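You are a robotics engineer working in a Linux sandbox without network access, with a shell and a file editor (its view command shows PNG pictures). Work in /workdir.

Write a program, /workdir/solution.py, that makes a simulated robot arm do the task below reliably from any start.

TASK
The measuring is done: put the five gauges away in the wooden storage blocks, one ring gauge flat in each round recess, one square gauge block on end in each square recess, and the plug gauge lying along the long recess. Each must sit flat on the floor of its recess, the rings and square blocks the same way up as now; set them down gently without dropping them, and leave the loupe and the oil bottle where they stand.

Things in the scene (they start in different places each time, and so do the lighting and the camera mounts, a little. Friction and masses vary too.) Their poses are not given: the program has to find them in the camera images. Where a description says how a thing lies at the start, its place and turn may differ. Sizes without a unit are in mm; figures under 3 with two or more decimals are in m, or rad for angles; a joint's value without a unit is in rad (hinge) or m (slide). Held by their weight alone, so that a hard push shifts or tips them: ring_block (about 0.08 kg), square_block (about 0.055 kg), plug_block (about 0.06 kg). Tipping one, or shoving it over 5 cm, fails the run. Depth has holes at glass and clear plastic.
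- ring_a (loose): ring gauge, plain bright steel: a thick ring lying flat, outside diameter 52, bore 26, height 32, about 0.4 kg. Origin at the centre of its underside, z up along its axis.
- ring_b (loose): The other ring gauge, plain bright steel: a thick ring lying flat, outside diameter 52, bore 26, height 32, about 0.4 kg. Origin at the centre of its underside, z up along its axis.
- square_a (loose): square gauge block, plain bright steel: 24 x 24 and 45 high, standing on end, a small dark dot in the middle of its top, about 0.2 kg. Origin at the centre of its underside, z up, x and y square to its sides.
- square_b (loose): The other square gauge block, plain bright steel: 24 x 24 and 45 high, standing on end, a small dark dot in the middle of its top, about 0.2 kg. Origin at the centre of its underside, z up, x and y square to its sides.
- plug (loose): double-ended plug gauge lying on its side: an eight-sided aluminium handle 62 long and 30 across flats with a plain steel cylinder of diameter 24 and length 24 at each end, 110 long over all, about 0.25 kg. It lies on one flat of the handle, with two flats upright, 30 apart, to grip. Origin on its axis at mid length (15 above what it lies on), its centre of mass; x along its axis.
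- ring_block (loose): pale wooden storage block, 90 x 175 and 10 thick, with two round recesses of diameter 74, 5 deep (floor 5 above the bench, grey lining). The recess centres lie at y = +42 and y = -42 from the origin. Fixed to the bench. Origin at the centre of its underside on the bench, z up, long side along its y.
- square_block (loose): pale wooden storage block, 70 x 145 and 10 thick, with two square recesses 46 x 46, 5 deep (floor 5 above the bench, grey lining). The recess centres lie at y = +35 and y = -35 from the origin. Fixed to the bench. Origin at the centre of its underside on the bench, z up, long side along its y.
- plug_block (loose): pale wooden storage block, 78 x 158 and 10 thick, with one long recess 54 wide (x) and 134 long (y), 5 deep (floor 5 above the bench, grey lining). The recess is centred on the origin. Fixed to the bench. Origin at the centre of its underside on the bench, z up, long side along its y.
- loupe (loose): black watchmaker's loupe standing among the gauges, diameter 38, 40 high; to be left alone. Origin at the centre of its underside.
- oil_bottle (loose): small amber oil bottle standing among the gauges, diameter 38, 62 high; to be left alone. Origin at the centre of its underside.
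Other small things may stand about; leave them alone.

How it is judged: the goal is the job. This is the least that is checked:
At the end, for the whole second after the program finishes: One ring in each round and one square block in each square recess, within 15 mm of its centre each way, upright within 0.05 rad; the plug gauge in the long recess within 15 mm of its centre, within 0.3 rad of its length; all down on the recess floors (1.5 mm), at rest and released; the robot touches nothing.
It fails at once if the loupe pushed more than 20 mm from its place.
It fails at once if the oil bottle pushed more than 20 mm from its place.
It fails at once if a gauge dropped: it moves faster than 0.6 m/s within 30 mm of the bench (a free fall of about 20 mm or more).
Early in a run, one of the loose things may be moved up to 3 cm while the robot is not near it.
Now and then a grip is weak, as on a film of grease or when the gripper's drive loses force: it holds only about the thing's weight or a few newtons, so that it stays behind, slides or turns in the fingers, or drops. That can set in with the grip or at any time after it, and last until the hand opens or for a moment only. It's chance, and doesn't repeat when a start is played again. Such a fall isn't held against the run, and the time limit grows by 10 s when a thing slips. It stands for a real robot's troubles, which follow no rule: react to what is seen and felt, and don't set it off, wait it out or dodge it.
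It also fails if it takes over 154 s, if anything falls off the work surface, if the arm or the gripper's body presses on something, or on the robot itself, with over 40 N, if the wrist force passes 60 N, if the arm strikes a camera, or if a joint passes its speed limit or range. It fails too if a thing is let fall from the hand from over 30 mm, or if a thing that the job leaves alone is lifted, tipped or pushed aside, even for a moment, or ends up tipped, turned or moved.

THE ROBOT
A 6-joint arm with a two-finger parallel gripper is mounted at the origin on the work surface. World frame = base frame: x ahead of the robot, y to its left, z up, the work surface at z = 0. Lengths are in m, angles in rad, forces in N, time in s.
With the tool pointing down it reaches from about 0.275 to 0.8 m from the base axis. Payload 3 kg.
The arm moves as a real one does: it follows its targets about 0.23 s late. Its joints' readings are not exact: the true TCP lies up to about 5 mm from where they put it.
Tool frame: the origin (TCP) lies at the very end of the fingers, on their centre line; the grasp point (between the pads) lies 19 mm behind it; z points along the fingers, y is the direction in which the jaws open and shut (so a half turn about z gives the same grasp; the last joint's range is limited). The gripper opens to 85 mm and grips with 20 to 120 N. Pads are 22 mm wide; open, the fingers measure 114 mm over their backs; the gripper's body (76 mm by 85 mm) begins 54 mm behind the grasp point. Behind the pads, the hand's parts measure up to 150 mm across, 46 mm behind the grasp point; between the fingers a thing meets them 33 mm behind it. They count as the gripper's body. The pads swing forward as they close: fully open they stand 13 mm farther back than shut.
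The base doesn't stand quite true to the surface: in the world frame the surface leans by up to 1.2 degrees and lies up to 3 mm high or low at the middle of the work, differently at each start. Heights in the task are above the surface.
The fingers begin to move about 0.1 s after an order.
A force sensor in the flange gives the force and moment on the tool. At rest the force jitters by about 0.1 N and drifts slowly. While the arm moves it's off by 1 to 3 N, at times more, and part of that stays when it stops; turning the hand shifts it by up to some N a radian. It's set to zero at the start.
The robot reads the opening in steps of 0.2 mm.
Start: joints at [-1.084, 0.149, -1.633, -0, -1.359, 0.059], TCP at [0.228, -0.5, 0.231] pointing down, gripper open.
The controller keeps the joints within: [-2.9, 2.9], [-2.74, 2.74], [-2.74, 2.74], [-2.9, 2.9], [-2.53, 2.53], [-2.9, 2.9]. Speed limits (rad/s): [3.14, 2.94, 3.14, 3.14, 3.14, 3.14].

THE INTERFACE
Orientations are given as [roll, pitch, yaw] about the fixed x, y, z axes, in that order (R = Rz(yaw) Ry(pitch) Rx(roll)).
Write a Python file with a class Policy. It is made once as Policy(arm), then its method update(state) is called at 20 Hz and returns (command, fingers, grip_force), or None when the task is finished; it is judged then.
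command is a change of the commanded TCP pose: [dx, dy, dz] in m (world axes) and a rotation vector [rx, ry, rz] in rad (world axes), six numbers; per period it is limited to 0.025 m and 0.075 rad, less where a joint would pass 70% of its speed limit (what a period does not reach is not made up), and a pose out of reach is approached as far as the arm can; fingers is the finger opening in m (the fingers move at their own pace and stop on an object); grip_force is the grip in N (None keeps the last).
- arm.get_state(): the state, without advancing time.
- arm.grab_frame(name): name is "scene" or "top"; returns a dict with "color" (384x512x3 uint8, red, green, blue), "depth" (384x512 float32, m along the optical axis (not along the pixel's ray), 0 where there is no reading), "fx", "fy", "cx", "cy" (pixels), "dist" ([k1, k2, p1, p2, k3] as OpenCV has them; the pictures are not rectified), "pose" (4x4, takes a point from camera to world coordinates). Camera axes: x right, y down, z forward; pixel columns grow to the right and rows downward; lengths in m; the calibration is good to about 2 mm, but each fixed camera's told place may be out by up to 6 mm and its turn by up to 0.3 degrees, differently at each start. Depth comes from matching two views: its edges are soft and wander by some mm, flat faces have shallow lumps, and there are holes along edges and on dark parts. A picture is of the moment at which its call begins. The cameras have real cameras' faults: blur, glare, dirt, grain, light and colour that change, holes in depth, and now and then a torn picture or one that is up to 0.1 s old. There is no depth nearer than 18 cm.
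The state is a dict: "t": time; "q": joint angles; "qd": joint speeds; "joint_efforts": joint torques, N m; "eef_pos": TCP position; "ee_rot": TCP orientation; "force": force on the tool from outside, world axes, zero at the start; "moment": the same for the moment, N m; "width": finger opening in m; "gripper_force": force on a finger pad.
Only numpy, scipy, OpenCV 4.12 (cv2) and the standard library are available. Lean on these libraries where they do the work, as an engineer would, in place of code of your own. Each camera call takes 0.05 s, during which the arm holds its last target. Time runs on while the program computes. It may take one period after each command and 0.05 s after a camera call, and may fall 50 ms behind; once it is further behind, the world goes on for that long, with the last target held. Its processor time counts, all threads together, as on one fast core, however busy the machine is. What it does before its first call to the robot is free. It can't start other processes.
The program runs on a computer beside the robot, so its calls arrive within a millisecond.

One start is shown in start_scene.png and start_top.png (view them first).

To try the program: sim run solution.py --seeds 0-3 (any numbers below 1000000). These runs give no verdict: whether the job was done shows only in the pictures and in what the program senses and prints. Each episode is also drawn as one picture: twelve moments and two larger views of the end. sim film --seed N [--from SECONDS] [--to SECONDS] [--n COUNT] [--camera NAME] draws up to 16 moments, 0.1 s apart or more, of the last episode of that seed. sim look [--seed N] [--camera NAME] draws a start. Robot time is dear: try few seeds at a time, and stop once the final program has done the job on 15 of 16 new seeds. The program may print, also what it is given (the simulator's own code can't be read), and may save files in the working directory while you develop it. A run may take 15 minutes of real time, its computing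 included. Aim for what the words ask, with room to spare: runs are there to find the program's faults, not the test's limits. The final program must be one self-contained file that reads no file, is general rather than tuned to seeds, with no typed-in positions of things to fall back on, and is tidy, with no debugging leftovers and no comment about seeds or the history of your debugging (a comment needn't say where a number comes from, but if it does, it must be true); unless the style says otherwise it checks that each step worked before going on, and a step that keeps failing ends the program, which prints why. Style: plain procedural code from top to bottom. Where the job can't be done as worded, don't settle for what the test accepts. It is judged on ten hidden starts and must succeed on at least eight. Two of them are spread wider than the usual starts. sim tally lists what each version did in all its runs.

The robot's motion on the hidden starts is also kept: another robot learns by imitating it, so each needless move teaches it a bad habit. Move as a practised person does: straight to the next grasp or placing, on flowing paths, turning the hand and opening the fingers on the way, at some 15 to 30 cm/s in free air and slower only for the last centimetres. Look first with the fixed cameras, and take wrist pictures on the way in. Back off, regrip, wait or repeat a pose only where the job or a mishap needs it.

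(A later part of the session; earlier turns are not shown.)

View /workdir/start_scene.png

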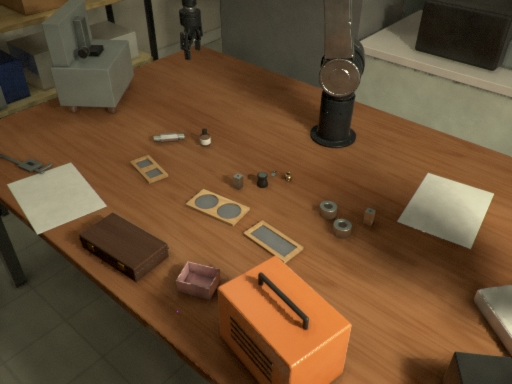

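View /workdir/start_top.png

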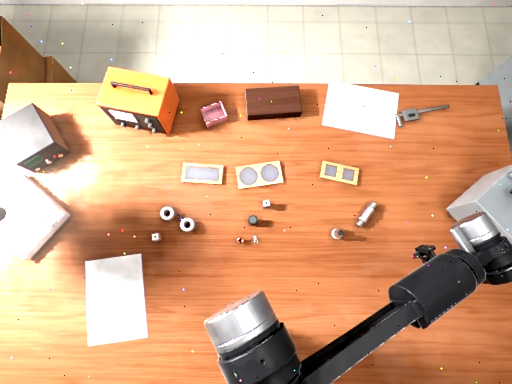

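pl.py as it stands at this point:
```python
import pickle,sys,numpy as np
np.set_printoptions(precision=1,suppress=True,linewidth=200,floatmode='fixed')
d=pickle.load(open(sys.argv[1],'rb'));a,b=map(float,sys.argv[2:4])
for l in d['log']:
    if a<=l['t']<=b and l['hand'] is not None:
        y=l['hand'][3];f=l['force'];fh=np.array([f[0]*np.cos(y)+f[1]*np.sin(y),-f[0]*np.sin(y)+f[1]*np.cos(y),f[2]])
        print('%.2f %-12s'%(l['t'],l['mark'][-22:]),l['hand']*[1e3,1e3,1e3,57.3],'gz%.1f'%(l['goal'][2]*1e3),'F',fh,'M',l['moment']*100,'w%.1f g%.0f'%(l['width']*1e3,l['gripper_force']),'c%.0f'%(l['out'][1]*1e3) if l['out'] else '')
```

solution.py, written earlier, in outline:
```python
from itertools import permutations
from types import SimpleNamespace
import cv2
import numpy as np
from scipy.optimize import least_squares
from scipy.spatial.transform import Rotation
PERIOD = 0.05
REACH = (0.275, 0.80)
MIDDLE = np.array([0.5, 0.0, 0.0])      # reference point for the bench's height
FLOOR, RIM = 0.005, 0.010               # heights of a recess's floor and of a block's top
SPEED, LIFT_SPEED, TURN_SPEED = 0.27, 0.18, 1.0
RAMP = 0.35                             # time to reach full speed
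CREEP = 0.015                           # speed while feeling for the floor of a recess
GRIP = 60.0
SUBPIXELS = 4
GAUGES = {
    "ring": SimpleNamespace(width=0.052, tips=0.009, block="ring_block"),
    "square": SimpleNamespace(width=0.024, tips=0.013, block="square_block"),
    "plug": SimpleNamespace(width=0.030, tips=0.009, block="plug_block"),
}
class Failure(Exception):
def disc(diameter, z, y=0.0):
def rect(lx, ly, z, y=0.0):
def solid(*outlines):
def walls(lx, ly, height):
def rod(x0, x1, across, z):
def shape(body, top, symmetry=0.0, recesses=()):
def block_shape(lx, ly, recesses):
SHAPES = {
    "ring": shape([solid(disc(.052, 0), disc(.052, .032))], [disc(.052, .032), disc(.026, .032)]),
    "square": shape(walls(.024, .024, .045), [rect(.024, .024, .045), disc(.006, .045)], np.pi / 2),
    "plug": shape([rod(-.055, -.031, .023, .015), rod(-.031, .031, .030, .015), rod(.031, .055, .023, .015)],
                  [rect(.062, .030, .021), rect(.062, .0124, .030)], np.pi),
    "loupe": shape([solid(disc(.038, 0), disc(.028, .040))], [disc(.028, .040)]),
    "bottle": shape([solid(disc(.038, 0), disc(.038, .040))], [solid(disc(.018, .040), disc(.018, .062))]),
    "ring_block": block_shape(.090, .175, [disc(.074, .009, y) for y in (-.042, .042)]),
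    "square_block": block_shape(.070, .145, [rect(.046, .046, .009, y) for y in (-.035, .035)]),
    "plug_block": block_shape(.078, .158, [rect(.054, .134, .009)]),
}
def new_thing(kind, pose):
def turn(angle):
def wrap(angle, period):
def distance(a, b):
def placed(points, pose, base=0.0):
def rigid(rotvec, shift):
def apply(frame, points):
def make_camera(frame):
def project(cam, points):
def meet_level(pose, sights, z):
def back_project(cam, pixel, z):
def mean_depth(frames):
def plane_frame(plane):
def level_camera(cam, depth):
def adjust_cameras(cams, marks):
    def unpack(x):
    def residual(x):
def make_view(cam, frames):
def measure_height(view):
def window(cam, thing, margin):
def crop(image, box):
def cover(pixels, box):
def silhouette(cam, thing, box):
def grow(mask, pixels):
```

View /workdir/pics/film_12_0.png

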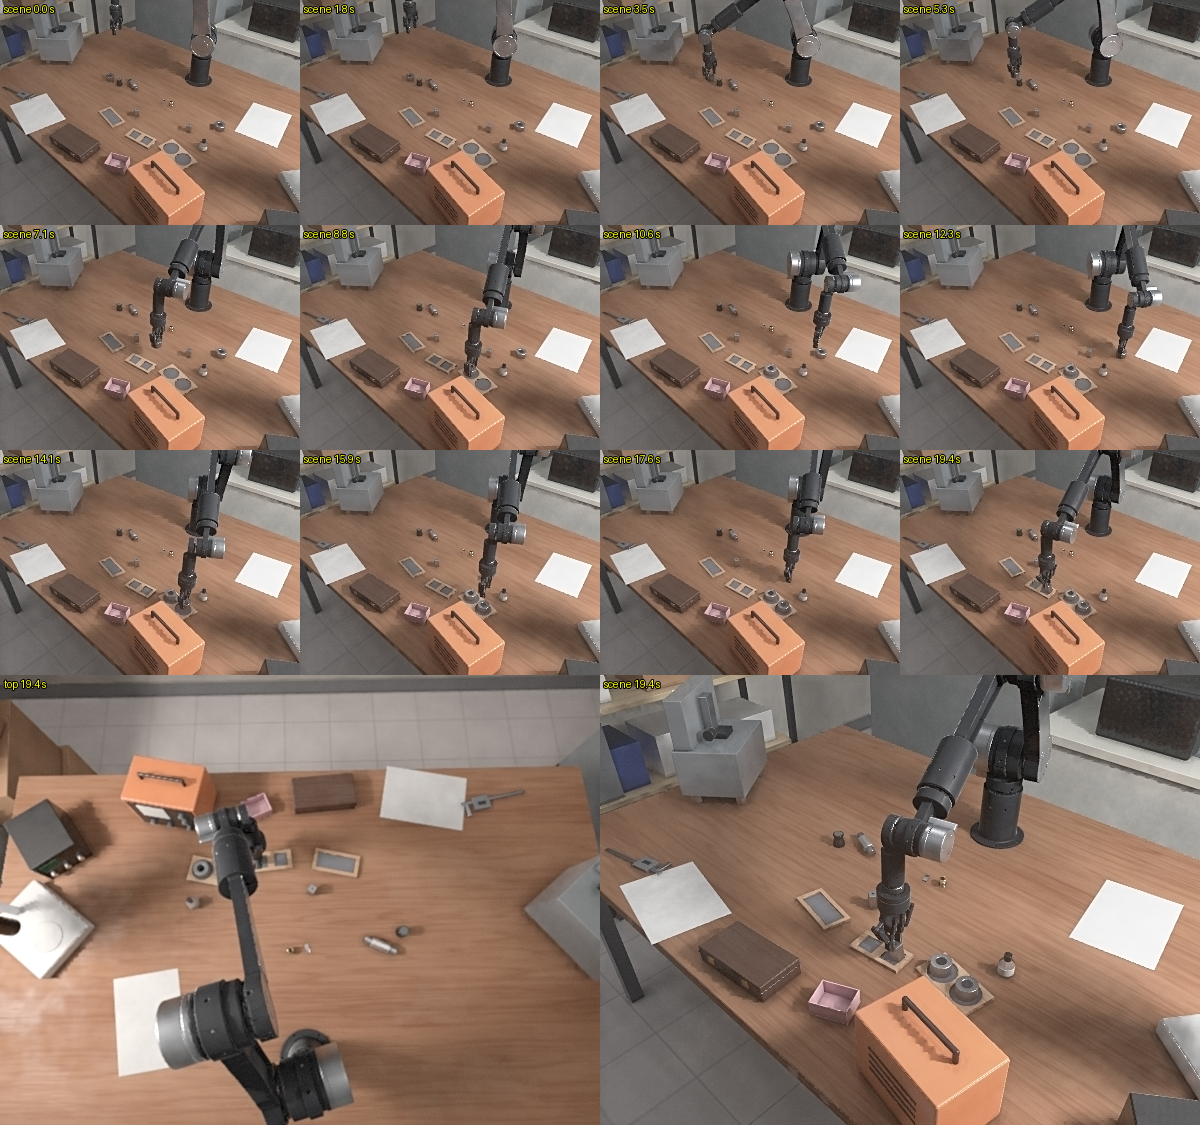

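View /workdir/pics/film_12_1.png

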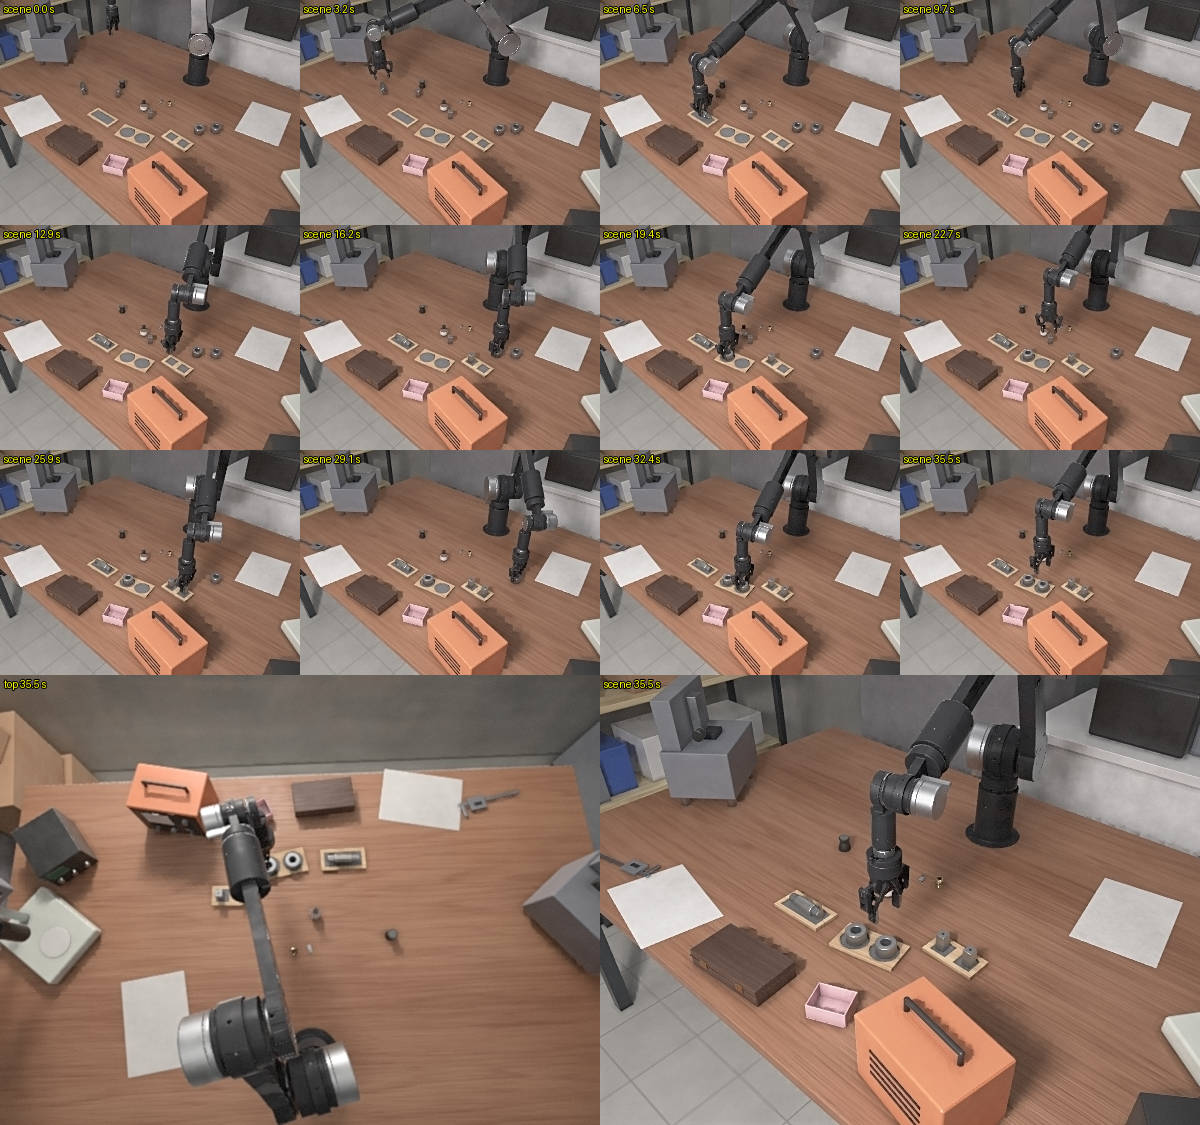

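```bash
cd /workdir; sim film --seed 0 --from 15.6 --to 19.4 --n 16; cat > ev.py <<'E'
import pickle,sys
from solution import *
np.set_printoptions(precision=1,suppress=True,linewidth=200)
def ev(fn):
    d=pickle.load(open(fn,'rb'));j=SimpleNamespace(**d['job']);V=[make_view(j.cams[n],d['end'][n]) for n in('top','scene')]
    ims=[]
    for g in j.things:
        if g.kind in GAUGES and g.home is not None:
            b=block_for(j,g);h=recess_pose(b,g.home);out=[]
            for v in V:
                box=window(v.cam,g,2)
                if np.mean(~(crop(v.height,box)<.07))>.3: out.append('hidden');continue
                p0=g.pose.copy();g.pose=fit_pose([v],g,j.things);p=fit_pose([v],g,j.things);g.pose=p0
                out.append(((p-h)[:2]*1000).round(1))
            print('  ',g.kind,*out)
    for n,v in zip(('top','scene'),V):
        im=np.mean([f['color'] for f in d['end'][n]],0).astype(np.uint8)
        for b in j.things[:3]:
            p=project(v.cam,np.array([*b.pose[:2],.015]));r=32 if n=='top' else 42
            ims.append(cv2.resize(cv2.getRectSubPix(im,(2*r,2*r),tuple(p)),(250,250),interpolation=cv2.INTER_CUBIC))
    return np.hstack(ims)
if __name__=='__main__':
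    rows=[]
    for f in sys.argv[1:]:
        print(f);rows.append(ev(f))
    cv2.imwrite('ev.png',np.vstack(rows)[...,::-1])
E
python3 ev.py logs/20220594.pkl; python3 pl.py logs/20220594.pkl 15 40 | awk '/c0$/ && /pick/' | cut -c1-150
```

```text
picture: /workdir/pics/part_0_0.png
logs/20220594.pkl
   plug [ 6.  -0.7] [-3.3  3.8]
   ring [-4.5  0.6] [-2.6  2.8]
   ring hidden [-2.3  3.7]
   square hidden [-1.6 -3.7]
   square hidden [-1.9  6.5]
16.02 pick         [405.1 280.7  13.2 -90.0] gz9.0 F [ 0.6 -1.9  0.6] M [-0.5  0.7 -3.6] w82.0 g0 c0
16.07 pick         [405.0 280.8  12.1 -90.0] gz9.0 F [ 0.9 -1.5  0.2] M [-0.2 -0.2 -3.1] w82.0 g0 c0
16.12 pick         [405.0 280.8  11.5 -90.0] gz9.0 F [ 0.7 -1.5  0.4] M [ 0.2 -1.3 -1.4] w82.0 g0 c0
16.18 pick         [404.9 280.9  11.1 -90.0] gz9.0 F [ 0.8 -1.6  0.4] M [-0.3 -0.8 -2.5] w76.3 g0 c0
16.23 pick         [404.8 280.9  10.7 -90.0] gz9.0 F [ 0.5 -1.9  0.6] M [ 0.8  0.5 -2.4] w69.5 g0 c0
16.27 pick         [404.8 280.9  10.5 -90.0] gz9.0 F [ 0.3 -1.5  0.4] M [-0.1 -0.2 -2.7] w62.5 g0 c0
16.32 pick         [404.7 280.9  10.3 -90.0] gz9.0 F [ 0.3 -1.2  0.5] M [ 0.6 -0.2 -2.7] w55.1 g0 c0
16.38 pick         [405.0 281.1  10.6 -90.0] gz9.0 F [ 1.5 -7.3 49.8] M [-27.3 118.6  -3.0] w50.9 g57 c0
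16.43 pick         [405.0 281.1  10.6 -90.0] gz9.0 F [ 2.7 -6.5 45.5] M [-46.4  99.7  -3.9] w50.9 g56 c0
16.48 pick         [405.0 281.1  10.6 -90.0] gz9.0 F [ 2.3 -6.9 45.8] M [-41.7 104.2  -3.4] w50.9 g56 c0
16.52 pick         [405.0 281.1  10.6 -90.0] gz9.0 F [ 2.3 -6.8 45.4] M [-42.2 103.8  -3.9] w50.9 g56 c0
16.57 pick         [405.0 281.1  10.6 -90.0] gz9.0 F [ 2.3 -6.5 45.8] M [-41.9 103.5  -2.6] w50.9 g56 c0
16.62 pick         [405.0 281.1  10.6 -90.0] gz9.0 F [ 2.3 -6.8 45.7] M [-42.5 101.9  -3.4] w50.9 g56 c0
16.68 pick         [405.0 281.1  10.6 -90.0] gz9.0 F [ 2.4 -7.0 45.4] M [-42.5 102.9  -3.8] w50.9 g56 c0
16.73 pick         [405.0 281.1  10.6 -90.0] gz9.0 F [ 2.2 -7.1 45.8] M [-41.4 103.9  -3.7] w50.9 g56 c0
16.77 pick         [405.0 281.1  10.6 -90.0] gz9.0 F [ 2.5 -6.7 45.7] M [-41.0 102.6  -4.7] w50.9 g56 c0
23.18 pick         [486.1  42.4  17.9  37.1] gz13.0 F [ 5.1  5.2 -0.3] M [ 5.3 -1.6 10.6] w54.1 g0 c0
23.23 pick         [485.9  42.7  16.7  37.1] gz13.0 F [ 5.4  4.6 -0.2] M [ 5.2 -1.4  9.7] w54.1 g0 c0
23.27 pick         [485.9  42.9  15.9  37.2] gz13.0 F [4.7 5.3 0.4] M [ 4.8 -1.7 10.1] w54.1 g0 c0
23.32 pick         [485.8  43.1  15.4  37.2] gz13.0 F [ 4.3  5.4 -0.0] M [ 5.1 -1.1 11.4] w48.1 g0 c0
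23.38 pick         [485.8  43.1  15.0  37.2] gz13.0 F [4.3 4.8 0.4] M [ 3.4 -2.0  9.4] w40.7 g0 c0
23.43 pick         [485.7  43.4  14.7  37.2] gz13.0 F [5.1 5.2 0.6] M [ 5.5 -2.8 10.5] w33.3 g0 c0
23.48 pick         [485.6  43.6  14.5  37.2] gz13.0 F [5.7 4.2 0.6] M [ -1.8 -16.2  10.8] w25.7 g0 c0
23.52 pick         [485.9  43.7  14.6  37.2] gz13.0 F [ 5.9  6.5 14.1] M [31.3 -1.6 11.8] w23.3 g61 c0
23.57 pick         [485.9  43.8  14.5  37.2] gz13.0 F [ 5.0  6.8 17.7] M [24.0 22.9 11.1] w23.3 g61 c0
23.62 pick         [485.9  43.8  14.5  37.2] gz13.0 F [ 4.8  6.8 18.0] M [22.9 22.9 11.7] w23.3 g61 c0
23.68 pick         [485.9  43.8  14.6  37.2] gz13.0 F [ 4.5  7.2 17.8] M [24.3 22.9 12.7] w23.3 g61 c0
23.73 pick         [485.9  43.8  14.5  37.2] gz13.0 F [ 4.8  7.2 17.5] M [24.3 24.7 13.5] w23.3 g61 c0
23.77 pick         [485.9  43.8  14.6  37.2] gz13.0 F [ 5.0  7.2 17.8] M [24.9 23.7 12.1] w23.3 g61 c0
23.82 pick         [485.9  43.8  14.6  37.2] gz13.0 F [ 5.2  6.6 17.7] M [24.5 22.8 11.7] w23.3 g61 c0
23.88 pick         [485.9  43.8  14.6  37.2] gz13.0 F [ 5.1  7.2 17.9] M [24.2 22.7 12.9] w23.3 g61 c0
23.93 pick         [485.9  43.8  14.5  37.2] gz13.0 F [ 4.8  7.2 17.7] M [24.2 23.7 11.6] w23.3 g61 c0
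28.77 pick         [350.5 353.3  13.0  90.0] gz9.0 F [7.4 3.0 0.1] M [4.9 0.9 8.1] w82.0 g0 c0
28.82 pick         [350.4 353.3  12.1  90.0] gz9.0 F [8.1 3.1 0.1] M [5.3 0.1 9.4] w82.0 g0 c0
28.88 pick         [350.3 353.4  11.5  90.0] gz9.0 F [ 8.4  3.3 -0.0] M [ 5.3  1.2 10.8] w82.0 g0 c0
28.93 pick         [350.2 353.4  11.0  90.0] gz9.0 F [ 8.4  3.2 -0.0] M [4.5 1.4 8.8] w76.3 g0 c0
28.98 pick         [350.2 353.4  10.7  90.0] gz9.0 F [8.4 2.9 0.3] M [5.4 0.6 8.1] w69.5 g0 c0
29.02 pick         [350.1 353.3  10.5  90.0] gz9.0 F [8.9 2.8 0.3] M [5.6 0.8 8.6] w62.5 g0 c0
29.07 pick         [350.0 353.3  10.2  90.0] gz9.0 F [8.4 3.0 0.5] M [ 5.0 -0.2  7.7] w55.1 g0 c0
29.12 pick         [350.2 353.6  10.6  90.0] gz9.0 F [ 7.6  7.9 48.7] M [-26.1 111.6  10.6] w50.7 g57 c0
29.18 pick         [350.2 353.6  10.6  90.0] gz9.0 F [ 5.1  5.9 45.2] M [-66.6  58.8   9.4] w50.7 g57 c0
29.23 pick         [350.2 353.6  10.6  90.0] gz9.0 F [ 5.7  6.1 45.1] M [-62.0  64.0  11.2] w50.7 g57 c0
29.27 pick         [350.2 353.6  10.6  90.0] gz9.0 F [ 5.6  5.8 45.1] M [-63.7  63.7   9.5] w50.7 g57 c0
29.32 pick         [350.2 353.6  10.6  90.0] gz9.0 F [ 5.1  5.7 44.4] M [-63.0  63.4   9.1] w50.7 g57 c0
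29.38 pick         [350.2 353.6  10.6  90.0] gz9.0 F [ 5.7  5.9 45.1] M [-63.9  63.0  10.0] w50.7 g57 c0
29.43 pick         [350.2 353.6  10.6  90.0] gz9.0 F [ 5.2  5.8 45.1] M [-62.6  62.8  10.7] w50.7 g57 c0
29.48 pick         [350.2 353.6  10.6  90.0] gz9.0 F [ 5.5  6.0 44.8] M [-63.1  63.4  10.3] w50.7 g57 c0
29.52 pick         [350.2 353.6  10.6  90.0] gz9.0 F [ 5.3  5.9 45.1] M [-64.3  63.0  11.3] w50.7 g57 c0
```

View /workdir/pics/part_0_0.png

View /workdir/ev.png

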